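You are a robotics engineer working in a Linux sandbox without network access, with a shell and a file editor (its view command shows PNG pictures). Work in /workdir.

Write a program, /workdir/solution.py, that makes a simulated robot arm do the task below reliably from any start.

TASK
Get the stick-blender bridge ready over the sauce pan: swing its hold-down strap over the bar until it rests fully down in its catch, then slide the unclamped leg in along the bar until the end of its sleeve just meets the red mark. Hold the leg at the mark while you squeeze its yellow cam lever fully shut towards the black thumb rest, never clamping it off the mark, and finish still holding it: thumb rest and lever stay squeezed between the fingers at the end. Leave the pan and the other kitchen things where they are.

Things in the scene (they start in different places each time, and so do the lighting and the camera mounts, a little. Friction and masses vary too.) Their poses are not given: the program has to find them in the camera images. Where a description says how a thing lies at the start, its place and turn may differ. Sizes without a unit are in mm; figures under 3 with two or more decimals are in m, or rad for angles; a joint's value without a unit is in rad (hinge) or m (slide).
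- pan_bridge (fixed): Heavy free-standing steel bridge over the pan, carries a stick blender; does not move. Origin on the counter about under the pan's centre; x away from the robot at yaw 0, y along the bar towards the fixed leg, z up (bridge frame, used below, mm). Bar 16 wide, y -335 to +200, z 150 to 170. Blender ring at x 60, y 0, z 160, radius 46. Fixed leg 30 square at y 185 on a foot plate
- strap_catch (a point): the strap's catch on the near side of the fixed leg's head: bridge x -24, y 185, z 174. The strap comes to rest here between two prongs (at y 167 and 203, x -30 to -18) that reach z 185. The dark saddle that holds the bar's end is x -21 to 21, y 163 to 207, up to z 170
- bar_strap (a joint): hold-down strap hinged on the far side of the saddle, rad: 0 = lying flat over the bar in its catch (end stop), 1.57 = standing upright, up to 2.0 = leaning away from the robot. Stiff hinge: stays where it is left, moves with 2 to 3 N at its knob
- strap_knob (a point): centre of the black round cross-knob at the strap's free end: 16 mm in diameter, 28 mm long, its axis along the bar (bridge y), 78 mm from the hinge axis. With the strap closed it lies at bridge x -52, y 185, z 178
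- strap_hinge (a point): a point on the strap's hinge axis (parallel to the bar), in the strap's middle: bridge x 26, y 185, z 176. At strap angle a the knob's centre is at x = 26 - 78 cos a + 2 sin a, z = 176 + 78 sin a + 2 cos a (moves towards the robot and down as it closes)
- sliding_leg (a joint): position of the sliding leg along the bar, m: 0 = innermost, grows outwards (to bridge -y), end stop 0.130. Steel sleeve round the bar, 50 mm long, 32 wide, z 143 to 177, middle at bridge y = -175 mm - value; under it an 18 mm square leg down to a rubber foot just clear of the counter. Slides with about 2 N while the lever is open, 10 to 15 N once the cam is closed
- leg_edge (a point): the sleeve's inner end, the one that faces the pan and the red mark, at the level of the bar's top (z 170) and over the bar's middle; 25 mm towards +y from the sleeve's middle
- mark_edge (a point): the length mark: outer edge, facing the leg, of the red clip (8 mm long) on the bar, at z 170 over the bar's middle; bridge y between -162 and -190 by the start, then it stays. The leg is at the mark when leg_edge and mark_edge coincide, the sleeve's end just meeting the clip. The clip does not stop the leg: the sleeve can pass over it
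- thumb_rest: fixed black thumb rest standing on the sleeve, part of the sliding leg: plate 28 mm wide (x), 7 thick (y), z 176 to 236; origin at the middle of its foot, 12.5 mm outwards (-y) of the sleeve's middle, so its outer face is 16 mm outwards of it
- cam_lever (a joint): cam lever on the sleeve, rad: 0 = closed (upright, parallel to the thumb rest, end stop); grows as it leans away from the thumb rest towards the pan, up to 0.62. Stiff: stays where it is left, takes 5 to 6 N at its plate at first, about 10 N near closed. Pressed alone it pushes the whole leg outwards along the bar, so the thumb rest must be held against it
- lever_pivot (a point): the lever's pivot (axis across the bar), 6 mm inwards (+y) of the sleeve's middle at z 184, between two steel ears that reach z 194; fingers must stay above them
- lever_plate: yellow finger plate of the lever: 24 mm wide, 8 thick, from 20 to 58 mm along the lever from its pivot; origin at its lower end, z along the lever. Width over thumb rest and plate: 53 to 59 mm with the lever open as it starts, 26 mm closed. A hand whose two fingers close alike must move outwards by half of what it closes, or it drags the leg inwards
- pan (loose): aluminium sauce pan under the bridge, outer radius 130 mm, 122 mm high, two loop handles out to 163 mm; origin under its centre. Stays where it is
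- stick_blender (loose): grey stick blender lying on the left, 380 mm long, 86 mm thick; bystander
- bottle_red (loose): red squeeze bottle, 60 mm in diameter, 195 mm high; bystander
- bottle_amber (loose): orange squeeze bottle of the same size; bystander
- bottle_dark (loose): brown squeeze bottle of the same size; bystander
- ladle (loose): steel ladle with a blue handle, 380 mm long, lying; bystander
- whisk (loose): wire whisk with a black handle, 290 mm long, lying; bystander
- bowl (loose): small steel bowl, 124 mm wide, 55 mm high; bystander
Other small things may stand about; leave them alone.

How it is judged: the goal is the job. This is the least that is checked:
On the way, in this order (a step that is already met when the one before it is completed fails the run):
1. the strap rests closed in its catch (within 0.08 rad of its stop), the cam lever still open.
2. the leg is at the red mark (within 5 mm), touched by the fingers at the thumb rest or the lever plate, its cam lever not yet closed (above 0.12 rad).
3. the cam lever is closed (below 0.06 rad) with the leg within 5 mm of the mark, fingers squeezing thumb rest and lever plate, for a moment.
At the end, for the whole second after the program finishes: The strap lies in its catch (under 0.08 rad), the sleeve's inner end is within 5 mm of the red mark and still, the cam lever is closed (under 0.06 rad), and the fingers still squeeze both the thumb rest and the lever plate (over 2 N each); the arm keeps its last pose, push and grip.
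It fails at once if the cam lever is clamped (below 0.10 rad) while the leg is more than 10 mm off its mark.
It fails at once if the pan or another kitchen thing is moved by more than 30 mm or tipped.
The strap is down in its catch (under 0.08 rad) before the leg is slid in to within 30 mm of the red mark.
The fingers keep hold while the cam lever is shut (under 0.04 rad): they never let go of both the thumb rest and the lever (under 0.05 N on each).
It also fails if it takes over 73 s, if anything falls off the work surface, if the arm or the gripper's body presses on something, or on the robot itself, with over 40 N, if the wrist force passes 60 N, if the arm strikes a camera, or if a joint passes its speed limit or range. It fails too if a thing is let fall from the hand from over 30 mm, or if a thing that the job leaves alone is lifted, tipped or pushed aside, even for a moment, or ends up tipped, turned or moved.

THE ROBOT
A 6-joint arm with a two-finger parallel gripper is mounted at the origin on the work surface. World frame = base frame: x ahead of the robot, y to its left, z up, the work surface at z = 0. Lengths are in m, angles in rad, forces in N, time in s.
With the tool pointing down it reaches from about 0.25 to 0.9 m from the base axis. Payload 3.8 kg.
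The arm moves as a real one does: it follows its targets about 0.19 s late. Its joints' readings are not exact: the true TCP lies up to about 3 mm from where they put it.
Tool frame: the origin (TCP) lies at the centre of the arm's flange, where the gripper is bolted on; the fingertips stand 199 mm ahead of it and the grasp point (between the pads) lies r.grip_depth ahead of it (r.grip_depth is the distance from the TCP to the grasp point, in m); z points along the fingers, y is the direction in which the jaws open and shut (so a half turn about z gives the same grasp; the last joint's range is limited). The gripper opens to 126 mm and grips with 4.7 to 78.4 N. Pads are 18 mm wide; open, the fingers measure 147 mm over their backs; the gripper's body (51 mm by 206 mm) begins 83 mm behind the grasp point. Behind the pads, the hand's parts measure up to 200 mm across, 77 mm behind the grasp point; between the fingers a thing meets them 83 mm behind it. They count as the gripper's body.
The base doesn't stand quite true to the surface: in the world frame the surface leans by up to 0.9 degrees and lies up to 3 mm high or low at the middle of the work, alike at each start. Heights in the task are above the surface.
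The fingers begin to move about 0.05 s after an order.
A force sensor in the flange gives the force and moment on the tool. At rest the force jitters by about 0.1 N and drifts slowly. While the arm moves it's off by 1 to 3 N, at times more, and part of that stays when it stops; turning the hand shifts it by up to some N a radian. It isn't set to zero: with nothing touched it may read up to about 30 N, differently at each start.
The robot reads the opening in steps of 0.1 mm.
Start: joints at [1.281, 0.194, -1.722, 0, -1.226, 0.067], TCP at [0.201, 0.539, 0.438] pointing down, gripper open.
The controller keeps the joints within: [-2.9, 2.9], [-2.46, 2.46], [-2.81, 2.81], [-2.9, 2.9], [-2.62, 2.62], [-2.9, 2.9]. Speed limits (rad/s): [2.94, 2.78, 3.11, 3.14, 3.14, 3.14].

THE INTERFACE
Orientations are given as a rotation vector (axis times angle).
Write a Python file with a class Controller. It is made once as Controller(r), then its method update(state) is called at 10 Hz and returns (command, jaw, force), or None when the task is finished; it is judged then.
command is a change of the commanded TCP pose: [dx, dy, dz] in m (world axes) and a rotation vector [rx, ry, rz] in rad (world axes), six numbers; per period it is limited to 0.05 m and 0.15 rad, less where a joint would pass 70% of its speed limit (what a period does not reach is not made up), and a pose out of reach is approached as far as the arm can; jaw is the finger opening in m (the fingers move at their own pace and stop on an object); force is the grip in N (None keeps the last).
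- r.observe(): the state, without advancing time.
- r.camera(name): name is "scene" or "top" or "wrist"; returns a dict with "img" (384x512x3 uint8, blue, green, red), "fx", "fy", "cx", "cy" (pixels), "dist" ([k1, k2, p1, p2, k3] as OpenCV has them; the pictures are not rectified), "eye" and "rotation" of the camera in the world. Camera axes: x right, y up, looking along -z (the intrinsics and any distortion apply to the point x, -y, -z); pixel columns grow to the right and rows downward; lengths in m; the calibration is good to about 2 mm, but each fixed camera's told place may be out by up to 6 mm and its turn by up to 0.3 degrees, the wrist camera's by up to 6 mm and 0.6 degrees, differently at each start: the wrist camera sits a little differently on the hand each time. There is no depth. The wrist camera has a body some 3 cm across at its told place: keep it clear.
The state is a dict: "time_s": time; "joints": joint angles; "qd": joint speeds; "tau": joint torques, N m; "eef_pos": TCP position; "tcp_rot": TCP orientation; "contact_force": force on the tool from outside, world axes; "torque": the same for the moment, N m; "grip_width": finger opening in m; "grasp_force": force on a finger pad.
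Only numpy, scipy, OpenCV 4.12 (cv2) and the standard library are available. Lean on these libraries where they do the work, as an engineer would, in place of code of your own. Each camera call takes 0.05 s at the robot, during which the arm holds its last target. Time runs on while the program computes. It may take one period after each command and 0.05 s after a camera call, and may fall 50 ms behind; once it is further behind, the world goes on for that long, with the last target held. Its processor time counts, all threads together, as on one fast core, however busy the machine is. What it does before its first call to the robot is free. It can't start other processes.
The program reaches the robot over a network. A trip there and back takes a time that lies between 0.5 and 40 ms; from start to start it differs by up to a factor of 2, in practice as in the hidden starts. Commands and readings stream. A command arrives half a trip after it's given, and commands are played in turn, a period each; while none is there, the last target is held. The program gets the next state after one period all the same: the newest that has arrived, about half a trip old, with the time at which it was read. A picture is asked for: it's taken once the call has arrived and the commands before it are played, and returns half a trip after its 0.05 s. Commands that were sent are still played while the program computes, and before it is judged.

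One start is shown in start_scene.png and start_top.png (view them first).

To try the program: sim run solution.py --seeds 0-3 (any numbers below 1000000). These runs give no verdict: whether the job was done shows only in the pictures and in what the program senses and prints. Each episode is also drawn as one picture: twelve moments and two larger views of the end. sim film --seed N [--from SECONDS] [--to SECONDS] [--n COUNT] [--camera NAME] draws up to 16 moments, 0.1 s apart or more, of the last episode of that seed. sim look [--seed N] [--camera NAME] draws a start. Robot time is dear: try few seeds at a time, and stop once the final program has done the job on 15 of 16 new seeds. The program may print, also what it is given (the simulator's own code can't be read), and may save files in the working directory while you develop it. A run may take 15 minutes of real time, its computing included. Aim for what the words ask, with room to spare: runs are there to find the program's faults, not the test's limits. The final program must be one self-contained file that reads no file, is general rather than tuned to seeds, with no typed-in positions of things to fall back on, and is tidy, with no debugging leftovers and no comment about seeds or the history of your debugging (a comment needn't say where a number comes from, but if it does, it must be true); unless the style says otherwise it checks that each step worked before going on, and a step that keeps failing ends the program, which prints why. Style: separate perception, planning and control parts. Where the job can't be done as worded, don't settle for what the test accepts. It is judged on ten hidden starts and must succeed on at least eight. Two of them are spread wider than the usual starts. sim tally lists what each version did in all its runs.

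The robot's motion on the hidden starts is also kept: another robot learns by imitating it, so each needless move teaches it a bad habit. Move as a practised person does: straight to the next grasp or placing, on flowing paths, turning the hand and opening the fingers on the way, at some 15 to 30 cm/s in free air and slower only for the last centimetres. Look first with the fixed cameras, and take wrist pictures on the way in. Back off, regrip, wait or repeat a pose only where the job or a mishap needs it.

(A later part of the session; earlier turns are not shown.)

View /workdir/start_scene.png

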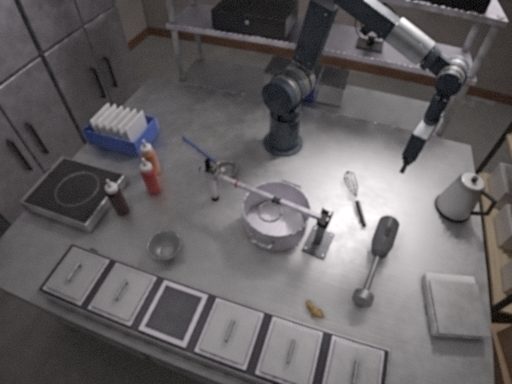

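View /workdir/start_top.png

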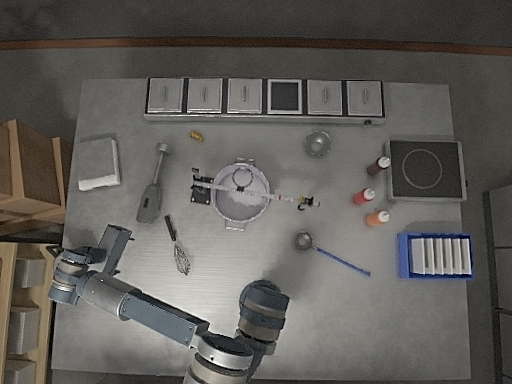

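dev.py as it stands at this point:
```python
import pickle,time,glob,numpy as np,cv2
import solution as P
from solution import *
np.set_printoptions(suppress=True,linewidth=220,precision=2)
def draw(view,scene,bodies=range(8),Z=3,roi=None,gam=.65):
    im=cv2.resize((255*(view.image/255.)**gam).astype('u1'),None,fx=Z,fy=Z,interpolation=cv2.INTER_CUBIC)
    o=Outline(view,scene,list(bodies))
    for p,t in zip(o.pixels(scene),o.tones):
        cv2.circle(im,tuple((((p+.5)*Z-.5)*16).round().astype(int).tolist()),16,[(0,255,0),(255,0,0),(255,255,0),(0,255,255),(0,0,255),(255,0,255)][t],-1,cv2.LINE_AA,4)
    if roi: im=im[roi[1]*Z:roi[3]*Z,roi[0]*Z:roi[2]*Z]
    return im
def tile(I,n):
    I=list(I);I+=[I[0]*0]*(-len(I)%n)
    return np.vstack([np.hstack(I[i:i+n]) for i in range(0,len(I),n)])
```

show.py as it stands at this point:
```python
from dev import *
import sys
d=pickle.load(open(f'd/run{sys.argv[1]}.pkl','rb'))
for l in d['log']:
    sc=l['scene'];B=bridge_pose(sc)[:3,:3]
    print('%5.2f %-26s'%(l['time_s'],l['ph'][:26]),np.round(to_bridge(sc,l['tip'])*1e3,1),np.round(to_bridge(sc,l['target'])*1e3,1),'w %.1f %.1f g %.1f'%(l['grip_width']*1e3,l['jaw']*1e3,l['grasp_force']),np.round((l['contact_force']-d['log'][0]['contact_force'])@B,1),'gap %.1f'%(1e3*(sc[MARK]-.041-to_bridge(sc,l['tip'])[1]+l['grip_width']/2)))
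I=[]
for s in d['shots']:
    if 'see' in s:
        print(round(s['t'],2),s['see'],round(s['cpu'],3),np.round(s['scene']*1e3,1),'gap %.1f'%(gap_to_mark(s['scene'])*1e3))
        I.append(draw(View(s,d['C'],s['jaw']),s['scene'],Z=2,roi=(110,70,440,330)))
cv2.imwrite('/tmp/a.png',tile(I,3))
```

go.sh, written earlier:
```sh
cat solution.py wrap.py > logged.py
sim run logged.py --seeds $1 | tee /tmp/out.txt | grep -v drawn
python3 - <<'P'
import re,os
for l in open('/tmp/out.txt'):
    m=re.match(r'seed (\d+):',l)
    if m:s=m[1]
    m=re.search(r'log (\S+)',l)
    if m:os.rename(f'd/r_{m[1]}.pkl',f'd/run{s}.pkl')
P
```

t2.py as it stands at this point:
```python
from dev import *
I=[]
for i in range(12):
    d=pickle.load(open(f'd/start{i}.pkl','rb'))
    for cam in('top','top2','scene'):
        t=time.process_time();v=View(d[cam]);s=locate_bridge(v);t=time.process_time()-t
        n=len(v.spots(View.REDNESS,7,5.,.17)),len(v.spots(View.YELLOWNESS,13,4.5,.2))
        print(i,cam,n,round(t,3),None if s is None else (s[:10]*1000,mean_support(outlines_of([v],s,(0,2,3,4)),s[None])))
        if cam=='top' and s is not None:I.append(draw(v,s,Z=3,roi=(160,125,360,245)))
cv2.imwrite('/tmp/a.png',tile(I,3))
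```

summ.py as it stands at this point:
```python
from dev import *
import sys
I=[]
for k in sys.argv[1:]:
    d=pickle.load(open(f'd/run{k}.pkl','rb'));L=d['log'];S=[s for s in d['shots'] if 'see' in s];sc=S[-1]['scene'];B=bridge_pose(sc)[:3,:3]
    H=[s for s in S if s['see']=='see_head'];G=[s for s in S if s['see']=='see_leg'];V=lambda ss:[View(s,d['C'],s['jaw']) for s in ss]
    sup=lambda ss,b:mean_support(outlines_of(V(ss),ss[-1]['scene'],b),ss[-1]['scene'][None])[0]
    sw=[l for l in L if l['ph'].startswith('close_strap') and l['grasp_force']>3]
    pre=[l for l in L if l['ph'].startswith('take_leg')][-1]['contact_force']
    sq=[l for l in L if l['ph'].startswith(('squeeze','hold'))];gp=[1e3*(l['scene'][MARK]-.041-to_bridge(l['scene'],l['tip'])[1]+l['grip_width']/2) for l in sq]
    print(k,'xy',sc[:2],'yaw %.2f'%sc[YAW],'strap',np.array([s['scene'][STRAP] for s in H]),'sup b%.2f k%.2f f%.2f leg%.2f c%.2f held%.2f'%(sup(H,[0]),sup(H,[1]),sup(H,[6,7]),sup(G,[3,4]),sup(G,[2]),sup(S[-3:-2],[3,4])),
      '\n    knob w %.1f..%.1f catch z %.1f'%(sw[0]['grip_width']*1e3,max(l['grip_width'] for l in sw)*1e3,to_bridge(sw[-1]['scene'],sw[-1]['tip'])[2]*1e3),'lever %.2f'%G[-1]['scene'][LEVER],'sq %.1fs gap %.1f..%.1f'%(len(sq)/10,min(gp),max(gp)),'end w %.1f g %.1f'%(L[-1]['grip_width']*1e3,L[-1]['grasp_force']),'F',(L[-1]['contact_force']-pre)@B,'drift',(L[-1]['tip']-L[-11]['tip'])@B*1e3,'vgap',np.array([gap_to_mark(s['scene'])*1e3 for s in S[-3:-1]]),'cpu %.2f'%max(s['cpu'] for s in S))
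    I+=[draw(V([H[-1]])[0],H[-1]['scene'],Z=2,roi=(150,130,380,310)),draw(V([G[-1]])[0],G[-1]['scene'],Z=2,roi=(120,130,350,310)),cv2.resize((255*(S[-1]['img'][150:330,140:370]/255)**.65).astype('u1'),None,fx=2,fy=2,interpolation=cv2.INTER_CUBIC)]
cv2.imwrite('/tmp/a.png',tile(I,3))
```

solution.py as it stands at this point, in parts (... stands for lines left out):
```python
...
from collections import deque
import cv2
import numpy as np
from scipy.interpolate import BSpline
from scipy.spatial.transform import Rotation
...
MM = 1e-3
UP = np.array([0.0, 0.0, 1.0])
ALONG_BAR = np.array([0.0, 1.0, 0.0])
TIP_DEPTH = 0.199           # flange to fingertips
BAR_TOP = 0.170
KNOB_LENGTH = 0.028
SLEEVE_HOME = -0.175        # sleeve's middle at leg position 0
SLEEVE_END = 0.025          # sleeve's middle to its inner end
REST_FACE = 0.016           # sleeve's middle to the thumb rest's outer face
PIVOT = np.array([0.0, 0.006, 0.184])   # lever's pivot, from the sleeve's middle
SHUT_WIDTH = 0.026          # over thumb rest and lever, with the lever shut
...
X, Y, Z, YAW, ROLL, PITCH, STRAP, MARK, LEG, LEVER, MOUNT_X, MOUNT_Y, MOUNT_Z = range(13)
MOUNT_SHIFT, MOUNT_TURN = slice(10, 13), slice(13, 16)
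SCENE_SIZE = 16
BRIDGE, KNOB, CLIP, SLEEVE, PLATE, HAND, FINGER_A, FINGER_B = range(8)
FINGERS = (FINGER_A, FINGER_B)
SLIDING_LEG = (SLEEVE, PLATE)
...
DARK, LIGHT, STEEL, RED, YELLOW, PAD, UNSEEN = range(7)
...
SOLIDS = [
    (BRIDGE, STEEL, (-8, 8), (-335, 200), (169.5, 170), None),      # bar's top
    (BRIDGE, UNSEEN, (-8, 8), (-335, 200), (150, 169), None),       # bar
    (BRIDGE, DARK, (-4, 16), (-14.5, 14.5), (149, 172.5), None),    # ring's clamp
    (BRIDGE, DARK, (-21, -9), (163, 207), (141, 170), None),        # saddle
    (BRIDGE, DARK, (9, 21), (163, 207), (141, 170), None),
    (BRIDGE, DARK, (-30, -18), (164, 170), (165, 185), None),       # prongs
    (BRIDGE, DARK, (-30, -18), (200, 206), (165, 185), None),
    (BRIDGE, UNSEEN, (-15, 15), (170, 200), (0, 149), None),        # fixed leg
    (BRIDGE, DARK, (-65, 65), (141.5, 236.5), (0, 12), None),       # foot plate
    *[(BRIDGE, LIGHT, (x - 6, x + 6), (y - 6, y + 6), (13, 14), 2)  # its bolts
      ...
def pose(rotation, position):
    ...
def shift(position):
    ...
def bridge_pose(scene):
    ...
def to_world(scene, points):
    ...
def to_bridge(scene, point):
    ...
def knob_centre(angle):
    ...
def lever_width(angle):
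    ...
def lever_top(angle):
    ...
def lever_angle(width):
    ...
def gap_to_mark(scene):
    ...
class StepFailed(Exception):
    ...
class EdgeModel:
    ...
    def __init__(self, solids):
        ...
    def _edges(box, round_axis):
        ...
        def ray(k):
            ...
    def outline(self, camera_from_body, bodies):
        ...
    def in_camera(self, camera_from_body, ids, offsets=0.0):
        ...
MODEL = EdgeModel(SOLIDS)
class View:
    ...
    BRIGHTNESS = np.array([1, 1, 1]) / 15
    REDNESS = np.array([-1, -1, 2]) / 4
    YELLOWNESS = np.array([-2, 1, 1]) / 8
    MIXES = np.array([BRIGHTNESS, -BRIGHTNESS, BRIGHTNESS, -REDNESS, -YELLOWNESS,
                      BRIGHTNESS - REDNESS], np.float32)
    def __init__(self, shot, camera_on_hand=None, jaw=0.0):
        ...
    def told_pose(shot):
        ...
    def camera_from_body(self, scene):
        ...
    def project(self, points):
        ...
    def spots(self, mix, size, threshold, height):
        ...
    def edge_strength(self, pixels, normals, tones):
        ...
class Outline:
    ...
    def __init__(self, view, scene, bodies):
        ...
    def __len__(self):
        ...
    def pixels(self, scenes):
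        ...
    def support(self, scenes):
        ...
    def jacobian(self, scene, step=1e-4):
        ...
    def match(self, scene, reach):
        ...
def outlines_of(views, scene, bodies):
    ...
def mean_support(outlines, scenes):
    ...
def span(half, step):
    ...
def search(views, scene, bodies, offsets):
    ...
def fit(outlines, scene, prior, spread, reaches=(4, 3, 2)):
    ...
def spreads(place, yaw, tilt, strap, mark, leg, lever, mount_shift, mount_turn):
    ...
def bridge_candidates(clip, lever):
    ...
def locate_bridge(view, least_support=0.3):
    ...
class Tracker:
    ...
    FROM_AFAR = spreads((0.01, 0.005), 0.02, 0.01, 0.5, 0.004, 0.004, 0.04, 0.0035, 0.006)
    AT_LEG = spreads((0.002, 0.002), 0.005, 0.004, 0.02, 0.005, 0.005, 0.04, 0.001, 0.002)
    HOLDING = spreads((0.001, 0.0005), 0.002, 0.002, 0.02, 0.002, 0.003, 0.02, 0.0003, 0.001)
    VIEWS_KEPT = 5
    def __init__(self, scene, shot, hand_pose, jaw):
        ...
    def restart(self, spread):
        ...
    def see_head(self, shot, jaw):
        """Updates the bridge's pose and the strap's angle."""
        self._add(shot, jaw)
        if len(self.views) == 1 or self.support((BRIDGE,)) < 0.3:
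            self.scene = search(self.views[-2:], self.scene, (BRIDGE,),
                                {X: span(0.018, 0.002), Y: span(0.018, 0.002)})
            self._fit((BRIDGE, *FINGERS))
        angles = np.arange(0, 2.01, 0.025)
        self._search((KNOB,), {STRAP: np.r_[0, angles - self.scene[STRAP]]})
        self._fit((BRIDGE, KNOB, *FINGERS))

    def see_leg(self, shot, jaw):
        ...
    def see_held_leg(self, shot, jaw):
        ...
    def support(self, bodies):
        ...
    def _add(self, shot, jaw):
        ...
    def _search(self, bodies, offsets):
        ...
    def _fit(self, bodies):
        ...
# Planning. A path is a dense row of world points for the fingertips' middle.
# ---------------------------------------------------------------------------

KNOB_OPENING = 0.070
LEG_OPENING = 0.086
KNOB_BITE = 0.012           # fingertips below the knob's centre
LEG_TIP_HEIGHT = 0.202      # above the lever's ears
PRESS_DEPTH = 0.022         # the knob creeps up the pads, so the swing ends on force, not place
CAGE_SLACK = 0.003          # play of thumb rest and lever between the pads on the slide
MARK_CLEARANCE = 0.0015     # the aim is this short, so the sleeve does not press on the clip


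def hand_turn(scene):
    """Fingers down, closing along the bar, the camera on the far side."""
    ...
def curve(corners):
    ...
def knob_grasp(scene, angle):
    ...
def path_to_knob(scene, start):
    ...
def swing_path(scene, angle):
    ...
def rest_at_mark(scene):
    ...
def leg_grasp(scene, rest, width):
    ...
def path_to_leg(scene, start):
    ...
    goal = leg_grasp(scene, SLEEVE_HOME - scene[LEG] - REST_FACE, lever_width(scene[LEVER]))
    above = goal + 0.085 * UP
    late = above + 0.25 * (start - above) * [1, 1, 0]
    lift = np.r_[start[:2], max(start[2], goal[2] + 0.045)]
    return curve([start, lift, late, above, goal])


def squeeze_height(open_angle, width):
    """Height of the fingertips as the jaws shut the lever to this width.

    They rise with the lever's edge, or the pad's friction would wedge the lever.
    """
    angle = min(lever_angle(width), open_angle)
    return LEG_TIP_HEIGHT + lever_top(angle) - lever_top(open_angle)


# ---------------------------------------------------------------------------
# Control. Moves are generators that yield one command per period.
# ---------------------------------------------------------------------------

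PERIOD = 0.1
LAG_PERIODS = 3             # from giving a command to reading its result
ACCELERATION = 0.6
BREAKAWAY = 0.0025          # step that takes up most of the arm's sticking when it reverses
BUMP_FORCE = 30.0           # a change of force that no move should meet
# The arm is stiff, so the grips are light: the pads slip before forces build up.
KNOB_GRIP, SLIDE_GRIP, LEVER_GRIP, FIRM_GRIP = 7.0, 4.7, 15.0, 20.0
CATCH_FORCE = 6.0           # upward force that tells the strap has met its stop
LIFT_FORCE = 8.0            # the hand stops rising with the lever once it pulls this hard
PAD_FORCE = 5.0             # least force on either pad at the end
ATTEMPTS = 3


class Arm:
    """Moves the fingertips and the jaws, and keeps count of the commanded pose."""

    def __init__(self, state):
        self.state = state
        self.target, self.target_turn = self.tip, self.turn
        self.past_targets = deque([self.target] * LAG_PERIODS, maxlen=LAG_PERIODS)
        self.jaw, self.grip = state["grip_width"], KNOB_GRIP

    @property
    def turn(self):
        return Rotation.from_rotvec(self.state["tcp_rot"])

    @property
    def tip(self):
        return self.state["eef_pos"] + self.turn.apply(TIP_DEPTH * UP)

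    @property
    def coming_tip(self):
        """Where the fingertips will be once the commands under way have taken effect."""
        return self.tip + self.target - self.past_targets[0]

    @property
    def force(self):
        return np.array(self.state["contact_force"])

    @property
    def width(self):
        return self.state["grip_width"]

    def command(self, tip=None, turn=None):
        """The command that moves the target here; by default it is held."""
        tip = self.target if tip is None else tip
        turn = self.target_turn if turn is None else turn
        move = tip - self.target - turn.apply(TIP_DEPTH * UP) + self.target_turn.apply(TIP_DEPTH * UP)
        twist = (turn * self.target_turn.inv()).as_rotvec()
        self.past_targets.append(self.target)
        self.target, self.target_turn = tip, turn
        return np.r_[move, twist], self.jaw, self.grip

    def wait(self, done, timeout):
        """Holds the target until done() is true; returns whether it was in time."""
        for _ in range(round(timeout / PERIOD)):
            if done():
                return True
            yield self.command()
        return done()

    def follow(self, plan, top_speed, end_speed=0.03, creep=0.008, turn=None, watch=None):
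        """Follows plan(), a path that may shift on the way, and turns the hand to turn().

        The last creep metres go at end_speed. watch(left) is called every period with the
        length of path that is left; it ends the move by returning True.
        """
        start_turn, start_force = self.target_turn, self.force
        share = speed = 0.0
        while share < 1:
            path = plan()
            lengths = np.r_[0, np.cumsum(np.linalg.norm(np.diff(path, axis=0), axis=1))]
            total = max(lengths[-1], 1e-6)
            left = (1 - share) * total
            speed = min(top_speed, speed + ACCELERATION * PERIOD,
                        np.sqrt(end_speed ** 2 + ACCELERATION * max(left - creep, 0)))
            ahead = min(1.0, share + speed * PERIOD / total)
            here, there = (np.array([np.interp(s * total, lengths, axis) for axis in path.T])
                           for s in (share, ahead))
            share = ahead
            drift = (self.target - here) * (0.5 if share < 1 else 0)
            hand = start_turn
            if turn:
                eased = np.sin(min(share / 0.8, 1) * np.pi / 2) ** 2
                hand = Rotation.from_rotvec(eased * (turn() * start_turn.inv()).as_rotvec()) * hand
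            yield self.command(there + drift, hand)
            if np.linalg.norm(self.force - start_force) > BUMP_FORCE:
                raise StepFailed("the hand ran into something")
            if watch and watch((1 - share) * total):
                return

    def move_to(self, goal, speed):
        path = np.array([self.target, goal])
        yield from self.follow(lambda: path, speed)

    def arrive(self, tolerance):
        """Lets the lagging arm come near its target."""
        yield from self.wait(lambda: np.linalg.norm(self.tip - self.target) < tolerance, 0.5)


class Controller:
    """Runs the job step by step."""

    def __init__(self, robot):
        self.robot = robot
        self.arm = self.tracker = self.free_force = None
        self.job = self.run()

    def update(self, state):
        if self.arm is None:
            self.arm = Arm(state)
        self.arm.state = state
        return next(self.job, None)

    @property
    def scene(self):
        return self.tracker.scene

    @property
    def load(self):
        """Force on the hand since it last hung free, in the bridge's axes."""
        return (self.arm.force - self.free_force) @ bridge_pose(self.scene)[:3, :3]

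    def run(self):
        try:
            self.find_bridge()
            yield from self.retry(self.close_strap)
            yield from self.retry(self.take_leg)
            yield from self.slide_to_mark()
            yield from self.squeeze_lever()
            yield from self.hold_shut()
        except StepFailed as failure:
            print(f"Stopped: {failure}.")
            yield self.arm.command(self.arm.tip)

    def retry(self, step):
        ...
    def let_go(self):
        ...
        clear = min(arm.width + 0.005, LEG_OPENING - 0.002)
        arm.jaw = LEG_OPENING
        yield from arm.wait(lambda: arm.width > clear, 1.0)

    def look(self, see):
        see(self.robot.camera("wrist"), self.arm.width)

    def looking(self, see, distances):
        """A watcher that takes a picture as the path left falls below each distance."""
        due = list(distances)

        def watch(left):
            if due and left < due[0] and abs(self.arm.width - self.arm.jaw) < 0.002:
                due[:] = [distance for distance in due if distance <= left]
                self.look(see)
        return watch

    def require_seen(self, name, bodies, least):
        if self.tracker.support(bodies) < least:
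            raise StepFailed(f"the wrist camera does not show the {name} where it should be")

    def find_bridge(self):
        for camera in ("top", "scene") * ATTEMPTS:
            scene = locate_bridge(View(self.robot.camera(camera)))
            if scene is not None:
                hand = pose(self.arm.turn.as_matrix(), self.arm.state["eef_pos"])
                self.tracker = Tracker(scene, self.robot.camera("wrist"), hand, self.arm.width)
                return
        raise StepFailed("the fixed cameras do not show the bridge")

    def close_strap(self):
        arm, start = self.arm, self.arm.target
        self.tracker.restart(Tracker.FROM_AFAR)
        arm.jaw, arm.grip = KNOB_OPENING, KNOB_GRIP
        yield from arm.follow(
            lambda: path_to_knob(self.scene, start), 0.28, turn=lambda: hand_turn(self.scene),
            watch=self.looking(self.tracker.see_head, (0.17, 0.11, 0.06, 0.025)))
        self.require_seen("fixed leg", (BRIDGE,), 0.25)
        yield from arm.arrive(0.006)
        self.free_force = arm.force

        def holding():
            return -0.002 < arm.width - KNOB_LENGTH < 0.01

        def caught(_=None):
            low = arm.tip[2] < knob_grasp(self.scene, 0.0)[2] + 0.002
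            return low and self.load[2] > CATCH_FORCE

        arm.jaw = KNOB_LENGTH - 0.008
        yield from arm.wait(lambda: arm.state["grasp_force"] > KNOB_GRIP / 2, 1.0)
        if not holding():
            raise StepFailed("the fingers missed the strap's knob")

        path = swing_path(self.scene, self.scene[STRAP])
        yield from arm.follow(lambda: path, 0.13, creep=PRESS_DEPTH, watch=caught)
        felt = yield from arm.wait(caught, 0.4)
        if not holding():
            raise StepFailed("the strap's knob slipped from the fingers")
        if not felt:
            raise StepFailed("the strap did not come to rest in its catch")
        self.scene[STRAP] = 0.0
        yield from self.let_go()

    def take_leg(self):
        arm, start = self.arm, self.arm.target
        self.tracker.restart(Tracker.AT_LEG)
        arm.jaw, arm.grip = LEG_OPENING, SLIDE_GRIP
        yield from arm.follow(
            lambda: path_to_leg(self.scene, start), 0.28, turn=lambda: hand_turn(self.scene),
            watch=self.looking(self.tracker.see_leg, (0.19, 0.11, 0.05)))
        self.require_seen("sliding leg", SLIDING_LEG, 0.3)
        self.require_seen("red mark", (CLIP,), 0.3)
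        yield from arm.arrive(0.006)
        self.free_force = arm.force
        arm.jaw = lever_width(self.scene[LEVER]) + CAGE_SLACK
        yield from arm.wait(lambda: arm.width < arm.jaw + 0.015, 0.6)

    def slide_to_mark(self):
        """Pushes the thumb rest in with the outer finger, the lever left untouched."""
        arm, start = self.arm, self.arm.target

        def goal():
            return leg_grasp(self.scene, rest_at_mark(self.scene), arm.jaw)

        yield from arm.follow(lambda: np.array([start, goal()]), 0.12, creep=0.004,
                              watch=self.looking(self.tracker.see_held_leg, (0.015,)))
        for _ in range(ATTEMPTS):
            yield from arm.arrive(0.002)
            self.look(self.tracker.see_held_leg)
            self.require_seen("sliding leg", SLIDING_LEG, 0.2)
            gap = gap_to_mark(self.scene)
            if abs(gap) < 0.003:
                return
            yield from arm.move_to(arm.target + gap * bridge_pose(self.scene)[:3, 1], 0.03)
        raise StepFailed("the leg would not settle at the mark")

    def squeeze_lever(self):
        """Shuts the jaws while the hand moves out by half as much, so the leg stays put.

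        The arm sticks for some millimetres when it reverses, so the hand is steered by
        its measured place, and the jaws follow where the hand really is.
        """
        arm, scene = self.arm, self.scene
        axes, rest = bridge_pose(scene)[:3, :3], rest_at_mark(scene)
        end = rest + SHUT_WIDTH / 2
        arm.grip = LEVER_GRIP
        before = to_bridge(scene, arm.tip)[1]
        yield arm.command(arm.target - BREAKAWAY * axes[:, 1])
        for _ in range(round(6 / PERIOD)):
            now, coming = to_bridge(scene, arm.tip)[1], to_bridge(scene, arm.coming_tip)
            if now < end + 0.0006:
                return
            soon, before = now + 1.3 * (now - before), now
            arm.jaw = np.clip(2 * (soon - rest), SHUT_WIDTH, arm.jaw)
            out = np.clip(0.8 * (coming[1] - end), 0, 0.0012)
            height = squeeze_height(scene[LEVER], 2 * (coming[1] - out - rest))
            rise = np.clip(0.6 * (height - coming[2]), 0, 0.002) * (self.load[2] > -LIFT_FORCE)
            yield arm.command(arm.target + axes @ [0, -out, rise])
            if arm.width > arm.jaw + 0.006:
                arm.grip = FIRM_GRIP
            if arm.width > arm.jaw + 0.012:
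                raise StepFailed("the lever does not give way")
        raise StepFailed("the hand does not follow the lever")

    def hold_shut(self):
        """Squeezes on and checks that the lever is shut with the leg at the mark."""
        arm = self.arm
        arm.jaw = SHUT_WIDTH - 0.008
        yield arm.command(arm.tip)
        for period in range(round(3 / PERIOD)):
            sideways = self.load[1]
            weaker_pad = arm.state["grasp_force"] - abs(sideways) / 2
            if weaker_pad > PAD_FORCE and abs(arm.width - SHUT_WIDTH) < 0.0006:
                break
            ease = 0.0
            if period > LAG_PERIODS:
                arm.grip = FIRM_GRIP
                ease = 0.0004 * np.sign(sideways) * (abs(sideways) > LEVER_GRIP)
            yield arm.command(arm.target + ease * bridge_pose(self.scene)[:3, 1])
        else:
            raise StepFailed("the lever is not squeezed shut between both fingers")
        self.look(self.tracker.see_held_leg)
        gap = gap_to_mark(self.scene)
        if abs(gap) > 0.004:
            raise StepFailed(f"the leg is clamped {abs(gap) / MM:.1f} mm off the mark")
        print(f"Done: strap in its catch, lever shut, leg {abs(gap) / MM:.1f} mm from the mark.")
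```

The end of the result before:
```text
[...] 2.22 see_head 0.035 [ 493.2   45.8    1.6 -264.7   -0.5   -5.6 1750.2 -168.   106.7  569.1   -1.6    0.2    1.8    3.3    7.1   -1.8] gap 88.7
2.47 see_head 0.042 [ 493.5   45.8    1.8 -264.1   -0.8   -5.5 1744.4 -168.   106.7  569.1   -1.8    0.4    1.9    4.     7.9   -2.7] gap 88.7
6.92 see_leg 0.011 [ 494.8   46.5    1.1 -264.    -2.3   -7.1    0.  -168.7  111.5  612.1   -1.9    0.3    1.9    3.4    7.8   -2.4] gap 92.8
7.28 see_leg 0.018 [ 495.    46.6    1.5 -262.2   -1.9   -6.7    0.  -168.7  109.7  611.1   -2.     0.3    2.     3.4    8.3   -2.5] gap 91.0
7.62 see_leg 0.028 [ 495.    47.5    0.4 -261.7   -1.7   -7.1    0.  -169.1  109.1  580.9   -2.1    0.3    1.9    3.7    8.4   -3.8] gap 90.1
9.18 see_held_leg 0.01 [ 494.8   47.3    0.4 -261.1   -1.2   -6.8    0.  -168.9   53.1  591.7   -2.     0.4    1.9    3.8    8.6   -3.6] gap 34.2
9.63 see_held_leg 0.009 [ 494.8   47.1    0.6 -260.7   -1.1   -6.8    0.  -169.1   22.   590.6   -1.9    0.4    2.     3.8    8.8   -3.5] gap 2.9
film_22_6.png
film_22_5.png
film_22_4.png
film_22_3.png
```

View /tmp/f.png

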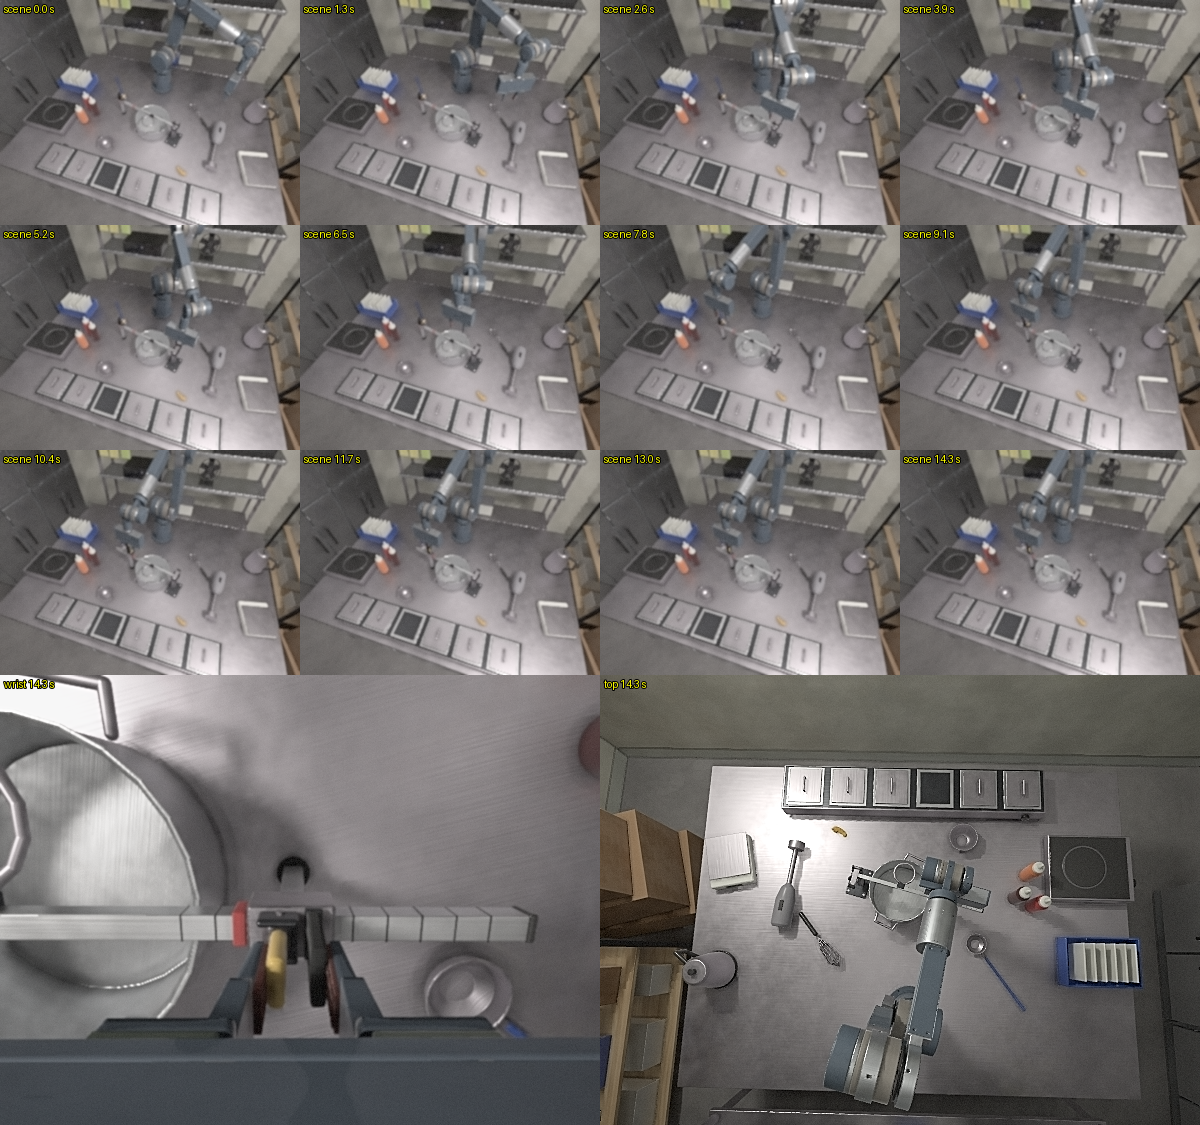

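```bash
cd /workdir; python3 - <<'E'
s=open('solution.py').read()
def rep(a,b):
    global s
    assert s.count(a)==1,a
    s=s.replace(a,b)
def between(a,b,new):
    global s
    i=s.index(a);j=s.index(b,i) if b else len(s);s=s[:i]+new+s[j:]
rep("PRESS_DEPTH = 0.022","PRESS_DEPTH = 0.025")
between("        if len(self.views) == 1 or","        angles = np.arange(0, 2.01","""        self.scene = search(self.views[-2:], self.scene, (BRIDGE,),
                            {X: span(0.018, 0.002), Y: span(0.018, 0.002)})
        self._fit((BRIDGE, *FINGERS))
""")
between("def squeeze_height","# ------",'''def squeeze_rise(start_width, width):
    """How far the fingertips rise while the jaws shut the lever to this width.

    They rise with the lever's edge, or the pad's friction would wedge the lever.
    """
    return lever_top(lever_angle(width)) - lever_top(lever_angle(start_width))


''')
between("    def looking(self","    def find_bridge",'''    def looking(self, see, distances, needed=None):
        """A watcher that takes a picture as the path left falls below each distance.

        After the last one, the bodies in needed (by name) must have been seen.
        """
        due = list(distances)

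        def watch(left):
            if due and left < due[0] and abs(self.arm.width - self.arm.jaw) < 0.002:
                due[:] = [distance for distance in due if distance <= left]
                self.look(see)
                if needed and not due:
                    self.require_seen(needed)
        return watch

    def require_seen(self, needed):
        for name, bodies in needed.items():
            if self.tracker.support(bodies) < LEAST_SUPPORT:
                raise StepFailed(f"the wrist camera does not show the {name} where it should be")

''')
rep("ATTEMPTS = 3\n","LEAST_SUPPORT = 0.25        # share of a part's outline that the pictures must bear out\nATTEMPTS = 3\n")
between("    def close_strap",None,'''    def close_strap(self):
        yield from self.take_knob()
        yield from self.swing_strap()
        yield from self.let_go()

    def take_knob(self):
        arm, start = self.arm, self.arm.target
        self.tracker.restart(Tracker.FROM_AFAR)
        arm.jaw, arm.grip = KNOB_OPENING, KNOB_GRIP
        yield from arm.follow(
            lambda: path_to_knob(self.scene, start), FREE_SPEED, turn=lambda: hand_turn(self.scene),
            watch=self.looking(self.tracker.see_head, (0.17, 0.11, 0.06, 0.03),
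                               {"fixed leg": (BRIDGE,), "strap's knob": (KNOB,)}))
        yield from arm.arrive(0.006)
        self.free_force = arm.force
        arm.jaw = KNOB_LENGTH - 0.008
        yield from arm.wait(lambda: arm.state["grasp_force"] > KNOB_GRIP / 2, 1.0)
        if not self.holds_knob():
            raise StepFailed("the fingers missed the strap's knob")

    def holds_knob(self):
        """A hand that is a little off the knob's middle holds it with the jaws wider."""
        return -0.002 < self.arm.width - KNOB_LENGTH < 0.012

    def swing_strap(self):
        """Swings the strap down until its stop has pushed back in two readings running."""
        arm, path = self.arm, swing_path(self.scene, self.scene[STRAP])
        catch_height = knob_grasp(self.scene, 0.0)[2] + 0.002
        pushes = set()

        def caught(_left=None):
            if arm.tip[2] < catch_height and self.load[2] > CATCH_FORCE:
                pushes.add(arm.state["time_s"])
            else:
                pushes.clear()
            return len(pushes) >= 2

        yield from arm.follow(lambda: path, CONTACT_SPEED, creep=PRESS_DEPTH, watch=caught)
        felt = yield from arm.wait(caught, 0.5)
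        if not self.holds_knob():
            raise StepFailed("the strap's knob slipped from the fingers")
        if not felt:
            raise StepFailed("the strap did not come to rest in its catch")
        self.scene[STRAP] = 0.0

    def take_leg(self):
        arm, start = self.arm, self.arm.target
        self.tracker.restart(Tracker.AT_LEG)
        arm.jaw, arm.grip = LEG_OPENING, SLIDE_GRIP
        yield from arm.follow(
            lambda: path_to_leg(self.scene, start), FREE_SPEED, turn=lambda: hand_turn(self.scene),
            watch=self.looking(self.tracker.see_leg, (0.19, 0.11, 0.055),
                               {"sliding leg": SLIDING_LEG, "red mark": (CLIP,)}))
        yield from arm.arrive(0.006)
        self.free_force = arm.force
        arm.jaw = lever_width(self.scene[LEVER]) + CAGE_SLACK
        yield from arm.wait(lambda: arm.width < arm.jaw + 0.015, 0.6)

    def slide_to_mark(self):
        """Pushes the thumb rest in with the outer finger and leaves the lever open."""
        arm, start = self.arm, self.arm.target

        def goal():
            return leg_grasp(self.scene, rest_at_mark(self.scene), arm.jaw)

        yield from arm.follow(lambda: np.array([start, goal()]), CONTACT_SPEED, creep=0.004,
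                              watch=self.looking(self.tracker.see_held_leg, (0.015,)))
        for _ in range(ATTEMPTS):
            yield from arm.arrive(0.002)
            self.look(self.tracker.see_held_leg)
            self.require_seen({"sliding leg": SLIDING_LEG, "red mark": (CLIP,)})
            inwards = self.axes[:, 1]
            error = gap_to_mark(self.scene) - MARK_CLEARANCE - (arm.target - arm.tip) @ inwards
            if abs(error) < 0.0025:
                return
            yield from arm.move_to(arm.target + error * inwards, 0.03)
        raise StepFailed("the leg would not settle at the mark")

    def clamp_leg(self):
        """Squeezes the lever shut, keeps hold and checks the result."""
        arm = self.arm
        height_offset = arm.tip[2] - arm.target[2]
        yield from self.squeeze_lever()
        yield from self.tighten()
        yield arm.command(arm.tip - height_offset * UP)     # leaves the arm nothing to make up
        self.look(self.tracker.see_held_leg)
        gap = abs(gap_to_mark(self.scene))
        if gap > 0.004:
            raise StepFailed(f"the leg is clamped {gap / MM:.1f} mm off the mark")
        print(f"Done: strap in its catch, lever shut, leg {gap / MM:.1f} mm from the mark.")

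    def squeeze_lever(self):
        """Closes the jaws while the hand moves out by half as much, so the leg stays put.

        The arm sticks for some millimetres when it reverses, so the hand is steered by
        its measured place, and the jaws follow where the hand really is.
        """
        arm, scene, start_width = self.arm, self.scene, self.arm.width
        rest = rest_at_mark(scene)
        end = rest + SHUT_WIDTH / 2
        _, before, start_height = to_bridge(scene, arm.tip)
        arm.grip = LEVER_GRIP
        yield arm.command(arm.target + self.axes @ BREAKAWAY)
        for _ in range(round(6 / PERIOD)):
            now, coming = to_bridge(scene, arm.tip)[1], to_bridge(scene, arm.coming_tip)
            soon, before = now + 1.3 * (now - before), now
            if soon < end + 0.0013:
                return
            arm.jaw = min(2 * (soon - rest), arm.jaw)
            out = np.clip(coming[1] - end, 0, 0.0012)
            height = start_height + squeeze_rise(start_width, 2 * (coming[1] - out - rest))
            rise = np.clip(height - coming[2], 0, 0.002) * (self.load[2] > -LIFT_FORCE)
            yield arm.command(arm.target + self.axes @ [0, -out, rise])
            if arm.width > arm.jaw + 0.008:
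                arm.grip = FIRM_GRIP
            if arm.width > arm.jaw + 0.016:
                raise StepFailed("the lever does not give way")
        raise StepFailed("the hand does not follow the lever")

    def tighten(self):
        """Grips the last bit shut; if one pad bears it all, the hand gives way sideways."""
        arm, ease = self.arm, 0.0
        arm.jaw = SHUT_WIDTH - 0.008
        for period in range(1, round(3 / PERIOD)):
            yield arm.command(arm.target + ease * self.axes[:, 1])
            if period < LAG_PERIODS:
                continue
            sideways = self.load[1]
            weaker_pad = arm.state["grasp_force"] - abs(sideways) / 2
            if weaker_pad > PAD_FORCE and -0.002 < arm.width - SHUT_WIDTH < 0.0005:
                return
            if abs(sideways) > LEVER_GRIP:
                ease = 0.0003 * np.sign(sideways)
            else:
                ease, arm.grip = 0.0, FIRM_GRIP
        raise StepFailed("the lever is not squeezed shut between both fingers")
''')
rep("            yield from self.squeeze_lever()\n            yield from self.hold_shut()\n","            yield from self.clamp_leg()\n")
rep("BREAKAWAY = 0.0025          # step that takes up most of the arm's sticking when it reverses\n",
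"FREE_SPEED, CONTACT_SPEED = 0.28, 0.13\nBREAKAWAY = np.array([0, -0.0025, 0.0035])  # first step of the squeeze, to unstick the arm\n")
rep('''    @property
    def load(self):''','''    @property
    def axes(self):
        """The bridge's axes, as columns."""
        return bridge_pose(self.scene)[:3, :3]

    @property
    def load(self):''')
rep("(self.arm.force - self.free_force) @ bridge_pose(self.scene)[:3, :3]","(self.arm.force - self.free_force) @ self.axes")
open('solution.py','w').write(s)
E
sed -i "s/startswith(('squeeze','hold'))/startswith('clamp')/" summ.py
python3 - <<'E'
from dev import *
for i in range(12):
    d=pickle.load(open(f'd/start{i}.pkl','rb'));v=View(d['top']);s=locate_bridge(v);T=v.camera_from_body(s);o=[]
    for b,p,mix,n in((CLIP,[0,.004,.17,1],View.REDNESS,7),(PLATE,[0,0,.04,1],View.YELLOWNESS,13)):
        u=v.project((T[b]@p)[:3]).round().astype(int);c=cv2.morphologyEx(v.image@mix.astype('f4'),cv2.MORPH_TOPHAT,np.ones((n,n),'u1'))
        o+=[c[u[1]-2:u[1]+3,u[0]-2:u[0]+3].max(),np.percentile(c[130:250,150:330],99)]
    print(np.array(o))
E
bash go.sh 7-10; python3 summ.py 7 8 9 10; python3 show.py 7 | grep -A36 -m1 'slide_to_mark/arrive'; python3 summ.py 7 8 9 10 >/dev/null
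```

View /tmp/a.png

```text
[10.98  2.03 10.11  2.7 ]
[11.69  2.19 11.57  2.76]
[9.09 1.89 9.29 2.48]
[9.68 1.22 9.43 1.21]
[11.52  2.16 12.21  2.79]
[8.43 1.72 7.9  1.89]
[10.71  1.72  9.73  1.92]
[ 7.86  1.69 10.05  2.08]
[10.45  2.37  9.28  2.62]
[ 8.64  1.66 12.1   2.16]
[10.62  2.14 13.4   2.62]
[ 8.74  0.89 11.44  1.42]
seed 7: ran (13.38 s)
  peaks (forces smoothed over 0.04 s; joint_speed as a share of its limit): {'wrist_N': 17.26, 'joint_speed': 0.31}
  printed:
    Done: strap in its catch, lever shut, leg 1.1 mm from the mark.
    log 4.387
seed 8: ran (13.97 s)
  peaks (forces smoothed over 0.04 s; joint_speed as a share of its limit): {'wrist_N': 20.61, 'joint_speed': 0.25}
  printed:
    Done: strap in its catch, lever shut, leg 0.3 mm from the mark.
    log -0.399
seed 9: ran (13.57 s)
  peaks (forces smoothed over 0.04 s; joint_speed as a share of its limit): {'wrist_N': 19.26, 'joint_speed': 0.29}
  printed:
    Done: strap in its catch, lever shut, leg 0.2 mm from the mark.
    log -8.061
seed 10: ran (13.68 s)
  peaks (forces smoothed over 0.04 s; joint_speed as a share of its limit): {'wrist_N': 16.61, 'joint_speed': 0.32}
  printed:
    Done: strap in its catch, lever shut, leg 0.4 mm from the mark.
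    log 5.380
4 run
7 xy [0.45 0.13] yaw -0.06 strap [1.3 1.3 1.3 1.3] sup b0.59 k0.72 f0.75 leg0.49 c0.97 held0.40 
    knob w 28.6..28.6 catch z 150.9 lever 0.52 sq 1.7s gap 0.4..2.8 end w 26.4 g 14.8 F [ -3.62  -5.72 -11.4 ] drift [ 0.01 -0.   -0.  ] vgap [1.67 1.12] cpu 0.07
8 xy [0.52 0.08] yaw -0.03 strap [1.74 1.74 1.74 1.74] sup b0.65 k0.54 f0.86 leg0.62 c0.86 held0.54 
    knob w 28.0..30.3 catch z 155.7 lever 0.55 sq 1.8s gap 0.3..3.0 end w 25.7 g 15.0 F [  1.04  -5.25 -11.84] drift [-0. -0. -0.] vgap [0.43 0.32] cpu 0.07
9 xy [0.51 0.11] yaw -0.12 strap [1.88 1.88 1.88 1.89] sup b0.61 k0.47 f0.93 leg0.50 c0.77 held0.32 
    knob w 28.0..29.1 catch z 155.2 lever 0.52 sq 1.7s gap 0.3..2.7 end w 25.7 g 15.0 F [ -0.25  -7.38 -10.82] drift [0.01 0.02 0.  ] vgap [1.21 0.17] cpu 0.08
10 xy [0.56 0.08] yaw -0.39 strap [1.49 1.45 1.44 1.44] sup b0.57 k0.52 f0.94 leg0.59 c0.88 held0.55 
    knob w 28.0..28.0 catch z 153.9 lever 0.56 sq 1.7s gap 0.2..3.2 end w 25.7 g 15.1 F [ 2.24 -4.66 -8.35] drift [-0.    0.   -0.02] vgap [1.56 0.4 ] cpu 0.07
 9.03 slide_to_mark/arrive/wait  [   0.8 -186.7  203.3] [   0.  -181.5  202. ] w 57.5 57.4 g 1.1 [-0.9 -3.8 -1.3] gap 6.7
 9.12 slide_to_mark/arrive/wait  [   0.7 -183.2  203.3] [   0.  -181.5  202. ] w 57.5 57.4 g 1.0 [-0.5 -4.5 -1.7] gap 3.2
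 9.22 clamp_leg/squeeze_lever    [   0.8 -181.7  203.8] [   0.1 -183.9  206. ] w 57.5 57.4 g 1.0 [-0.1 -4.1 -0.9] gap 1.4
 9.38 clamp_leg/squeeze_lever    [   0.8 -181.4  203.8] [   0.1 -185.1  206.8] w 57.5 57.4 g 1.0 [ 0.  -4.5 -1.9] gap 1.1
 9.48 clamp_leg/squeeze_lever    [   0.9 -181.3  204.3] [   0.1 -186.3  207.6] w 57.5 57.4 g 1.0 [-0.9 -4.5 -1.7] gap 1.1
 9.58 clamp_leg/squeeze_lever    [   0.4 -181.4  205.1] [   0.1 -187.5  208. ] w 57.5 57.4 g 0.5 [ 0.8 -2.3 -0.9] gap 1.1
 9.68 clamp_leg/squeeze_lever    [  -1.2 -182.6  205.7] [   0.1 -188.7  210. ] w 57.3 52.7 g 0.0 [-0.3 -2.1  0.3] gap 2.3
 9.78 clamp_leg/squeeze_lever    [  -1.3 -184.5  206.7] [   0.1 -189.9  212. ] w 54.6 47.0 g 0.8 [-1.1 -0.  -2.5] gap 2.8
 9.88 clamp_leg/squeeze_lever    [  -1.2 -186.5  208.4] [   0.1 -191.1  212.7] w 49.8 42.8 g 9.3 [-1.5 -3.8 -3.2] gap 2.4
 9.98 clamp_leg/squeeze_lever    [  -0.9 -188.3  210.5] [   0.1 -192.3  212.7] w 44.9 39.7 g 8.0 [-3.5 -4.6 -4.7] gap 1.8
10.08 clamp_leg/squeeze_lever    [  -0.7 -189.8  212.1] [   0.1 -193.5  213. ] w 41.3 37.5 g 7.4 [-4.6 -5.4 -6.8] gap 1.4
10.18 clamp_leg/squeeze_lever    [  -0.5 -191.1  212.7] [   0.1 -194.7  214.7] w 38.6 35.5 g 7.5 [-6.  -5.1 -6. ] gap 1.4
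10.28 clamp_leg/squeeze_lever    [  -0.3 -192.3  213.2] [   0.1 -195.9  215.1] w 36.5 33.4 g 7.3 [-4.3 -4.5 -6.3] gap 1.5
10.38 clamp_leg/squeeze_lever    [  -0.3 -193.5  214. ] [   0.1 -196.4  215.1] w 34.3 31.0 g 6.0 [ -4.4  -5.6 -10. ] gap 1.6
10.48 clamp_leg/squeeze_lever    [   0.1 -194.6  214.9] [   0.1 -196.4  215.1] w 32.1 28.7 g 6.4 [ -3.2  -5.8 -11.7] gap 1.7
10.58 clamp_leg/tighten          [   0.3 -195.5  215.5] [   0.1 -196.4  215.1] w 29.8 18.0 g 7.2 [ -3.2  -6.7 -11.8] gap 1.4
10.68 clamp_leg/tighten          [   0.3 -196.1  215.7] [   0.1 -196.4  215.1] w 26.5 18.0 g 14.7 [ -3.4 -17.7  -9.6] gap 0.4
10.78 clamp_leg/tighten          [   0.3 -196.3  215.7] [   0.1 -196.4  215.1] w 26.4 18.0 g 14.7 [ -3.6  -7.7 -10.4] gap 0.5
10.88 clamp_leg                  [   0.3 -196.3  215.7] [   0.3 -196.3  214.4] w 26.4 18.0 g 14.8 [ -3.6  -7.6 -10.4] gap 0.5
10.98                            [   0.3 -196.3  215.9] [   0.3 -196.3  214.6] w 26.4 18.0 g 14.8 [ -3.5  -7.4 -10.3] gap 0.2
11.13                            [   0.3 -196.3  215.9] [   0.3 -196.3  214.6] w 26.4 18.0 g 14.8 [ -3.4  -7.6 -10.4] gap 0.3
11.23                            [   0.3 -196.3  215.9] [   0.3 -196.3  214.6] w 26.4 18.0 g 14.8 [ -3.4  -7.4 -10.5] gap 0.3
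11.33                            [   0.3 -196.3  215.9] [   0.3 -196.3  214.6] w 26.4 18.0 g 14.8 [ -3.4  -7.7 -10.4] gap 0.3
11.43                            [   0.3 -196.3  215.9] [   0.3 -196.3  214.6] w 26.4 18.0 g 14.8 [ -3.5  -7.6 -10.7] gap 0.2
11.53                            [   0.3 -196.3  215.9] [   0.3 -196.3  214.6] w 26.4 18.0 g 14.8 [ -3.3  -7.5 -10.4] gap 0.3
11.63                            [   0.3 -196.3  215.9] [   0.3 -196.3  214.6] w 26.4 18.0 g 14.8 [ -3.3  -7.8 -10.5] gap 0.2
11.73                            [   0.3 -196.3  215.9] [   0.3 -196.3  214.6] w 26.4 18.0 g 14.8 [ -3.4  -7.7 -10.4] gap 0.3
11.83                            [   0.3 -196.3  215.9] [   0.3 -196.3  214.6] w 26.4 18.0 g 14.8 [ -3.1  -7.5 -10.5] gap 0.3
11.93                            [   0.3 -196.3  215.9] [   0.3 -196.3  214.6] w 26.4 18.0 g 14.8 [ -3.2  -7.5 -10.4] gap 0.2
12.03                            [   0.3 -196.3  215.9] [   0.3 -196.3  214.6] w 26.4 18.0 g 14.8 [ -3.5  -7.6 -10.5] gap 0.2
1.21 see_head 0.027 [ 446.6  127.2   -3.2  -59.8    1.3    1.1 1304.3 -164.   110.8  555.7    1.1   -0.2    0.5    3.2    1.3    0.6] gap 96.8
1.46 see_head 0.051 [ 447.2  128.6    0.   -59.9    0.5   -2.8 1298.7 -164.   110.8  555.7    1.5    0.4    0.5    6.9   -0.4    1.7] gap 96.8
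1.71 see_head 0.053 [ 447.6  129.1    1.2  -58.5   -2.    -3.1 1297.6 -164.   110.8  555.7    1.4    0.4    0.5    6.9   -0.4   -0.5] gap 96.8
1.97 see_head 0.073 [ 448.   128.8    1.5  -58.4   -2.5   -4.7 1297.7 -164.   110.8  555.7    1.3    0.4    0.4    7.4    0.5    0.1] gap 96.8
6.32 see_leg 0.014 [ 449.1  129.6    1.3  -57.5   -5.2   -6.1    0.  -166.5  115.6  550.     1.3    0.4    0.5    6.8    0.2    0.4] gap 99.1
6.67 see_leg 0.023 [ 449.4  129.1    2.4  -54.6   -5.9   -5.7    0.  -166.1  113.   534.     1.3    0.4    0.4    6.7    0.1    0.1] gap 96.9
7.03 see_leg 0.031 [ 449.5  129.5    1.7  -54.3   -5.8   -6.4    0.  -166.6  113.   522.1    1.4    0.3    0.4    6.5   -0.1    0.2] gap 96.4
```

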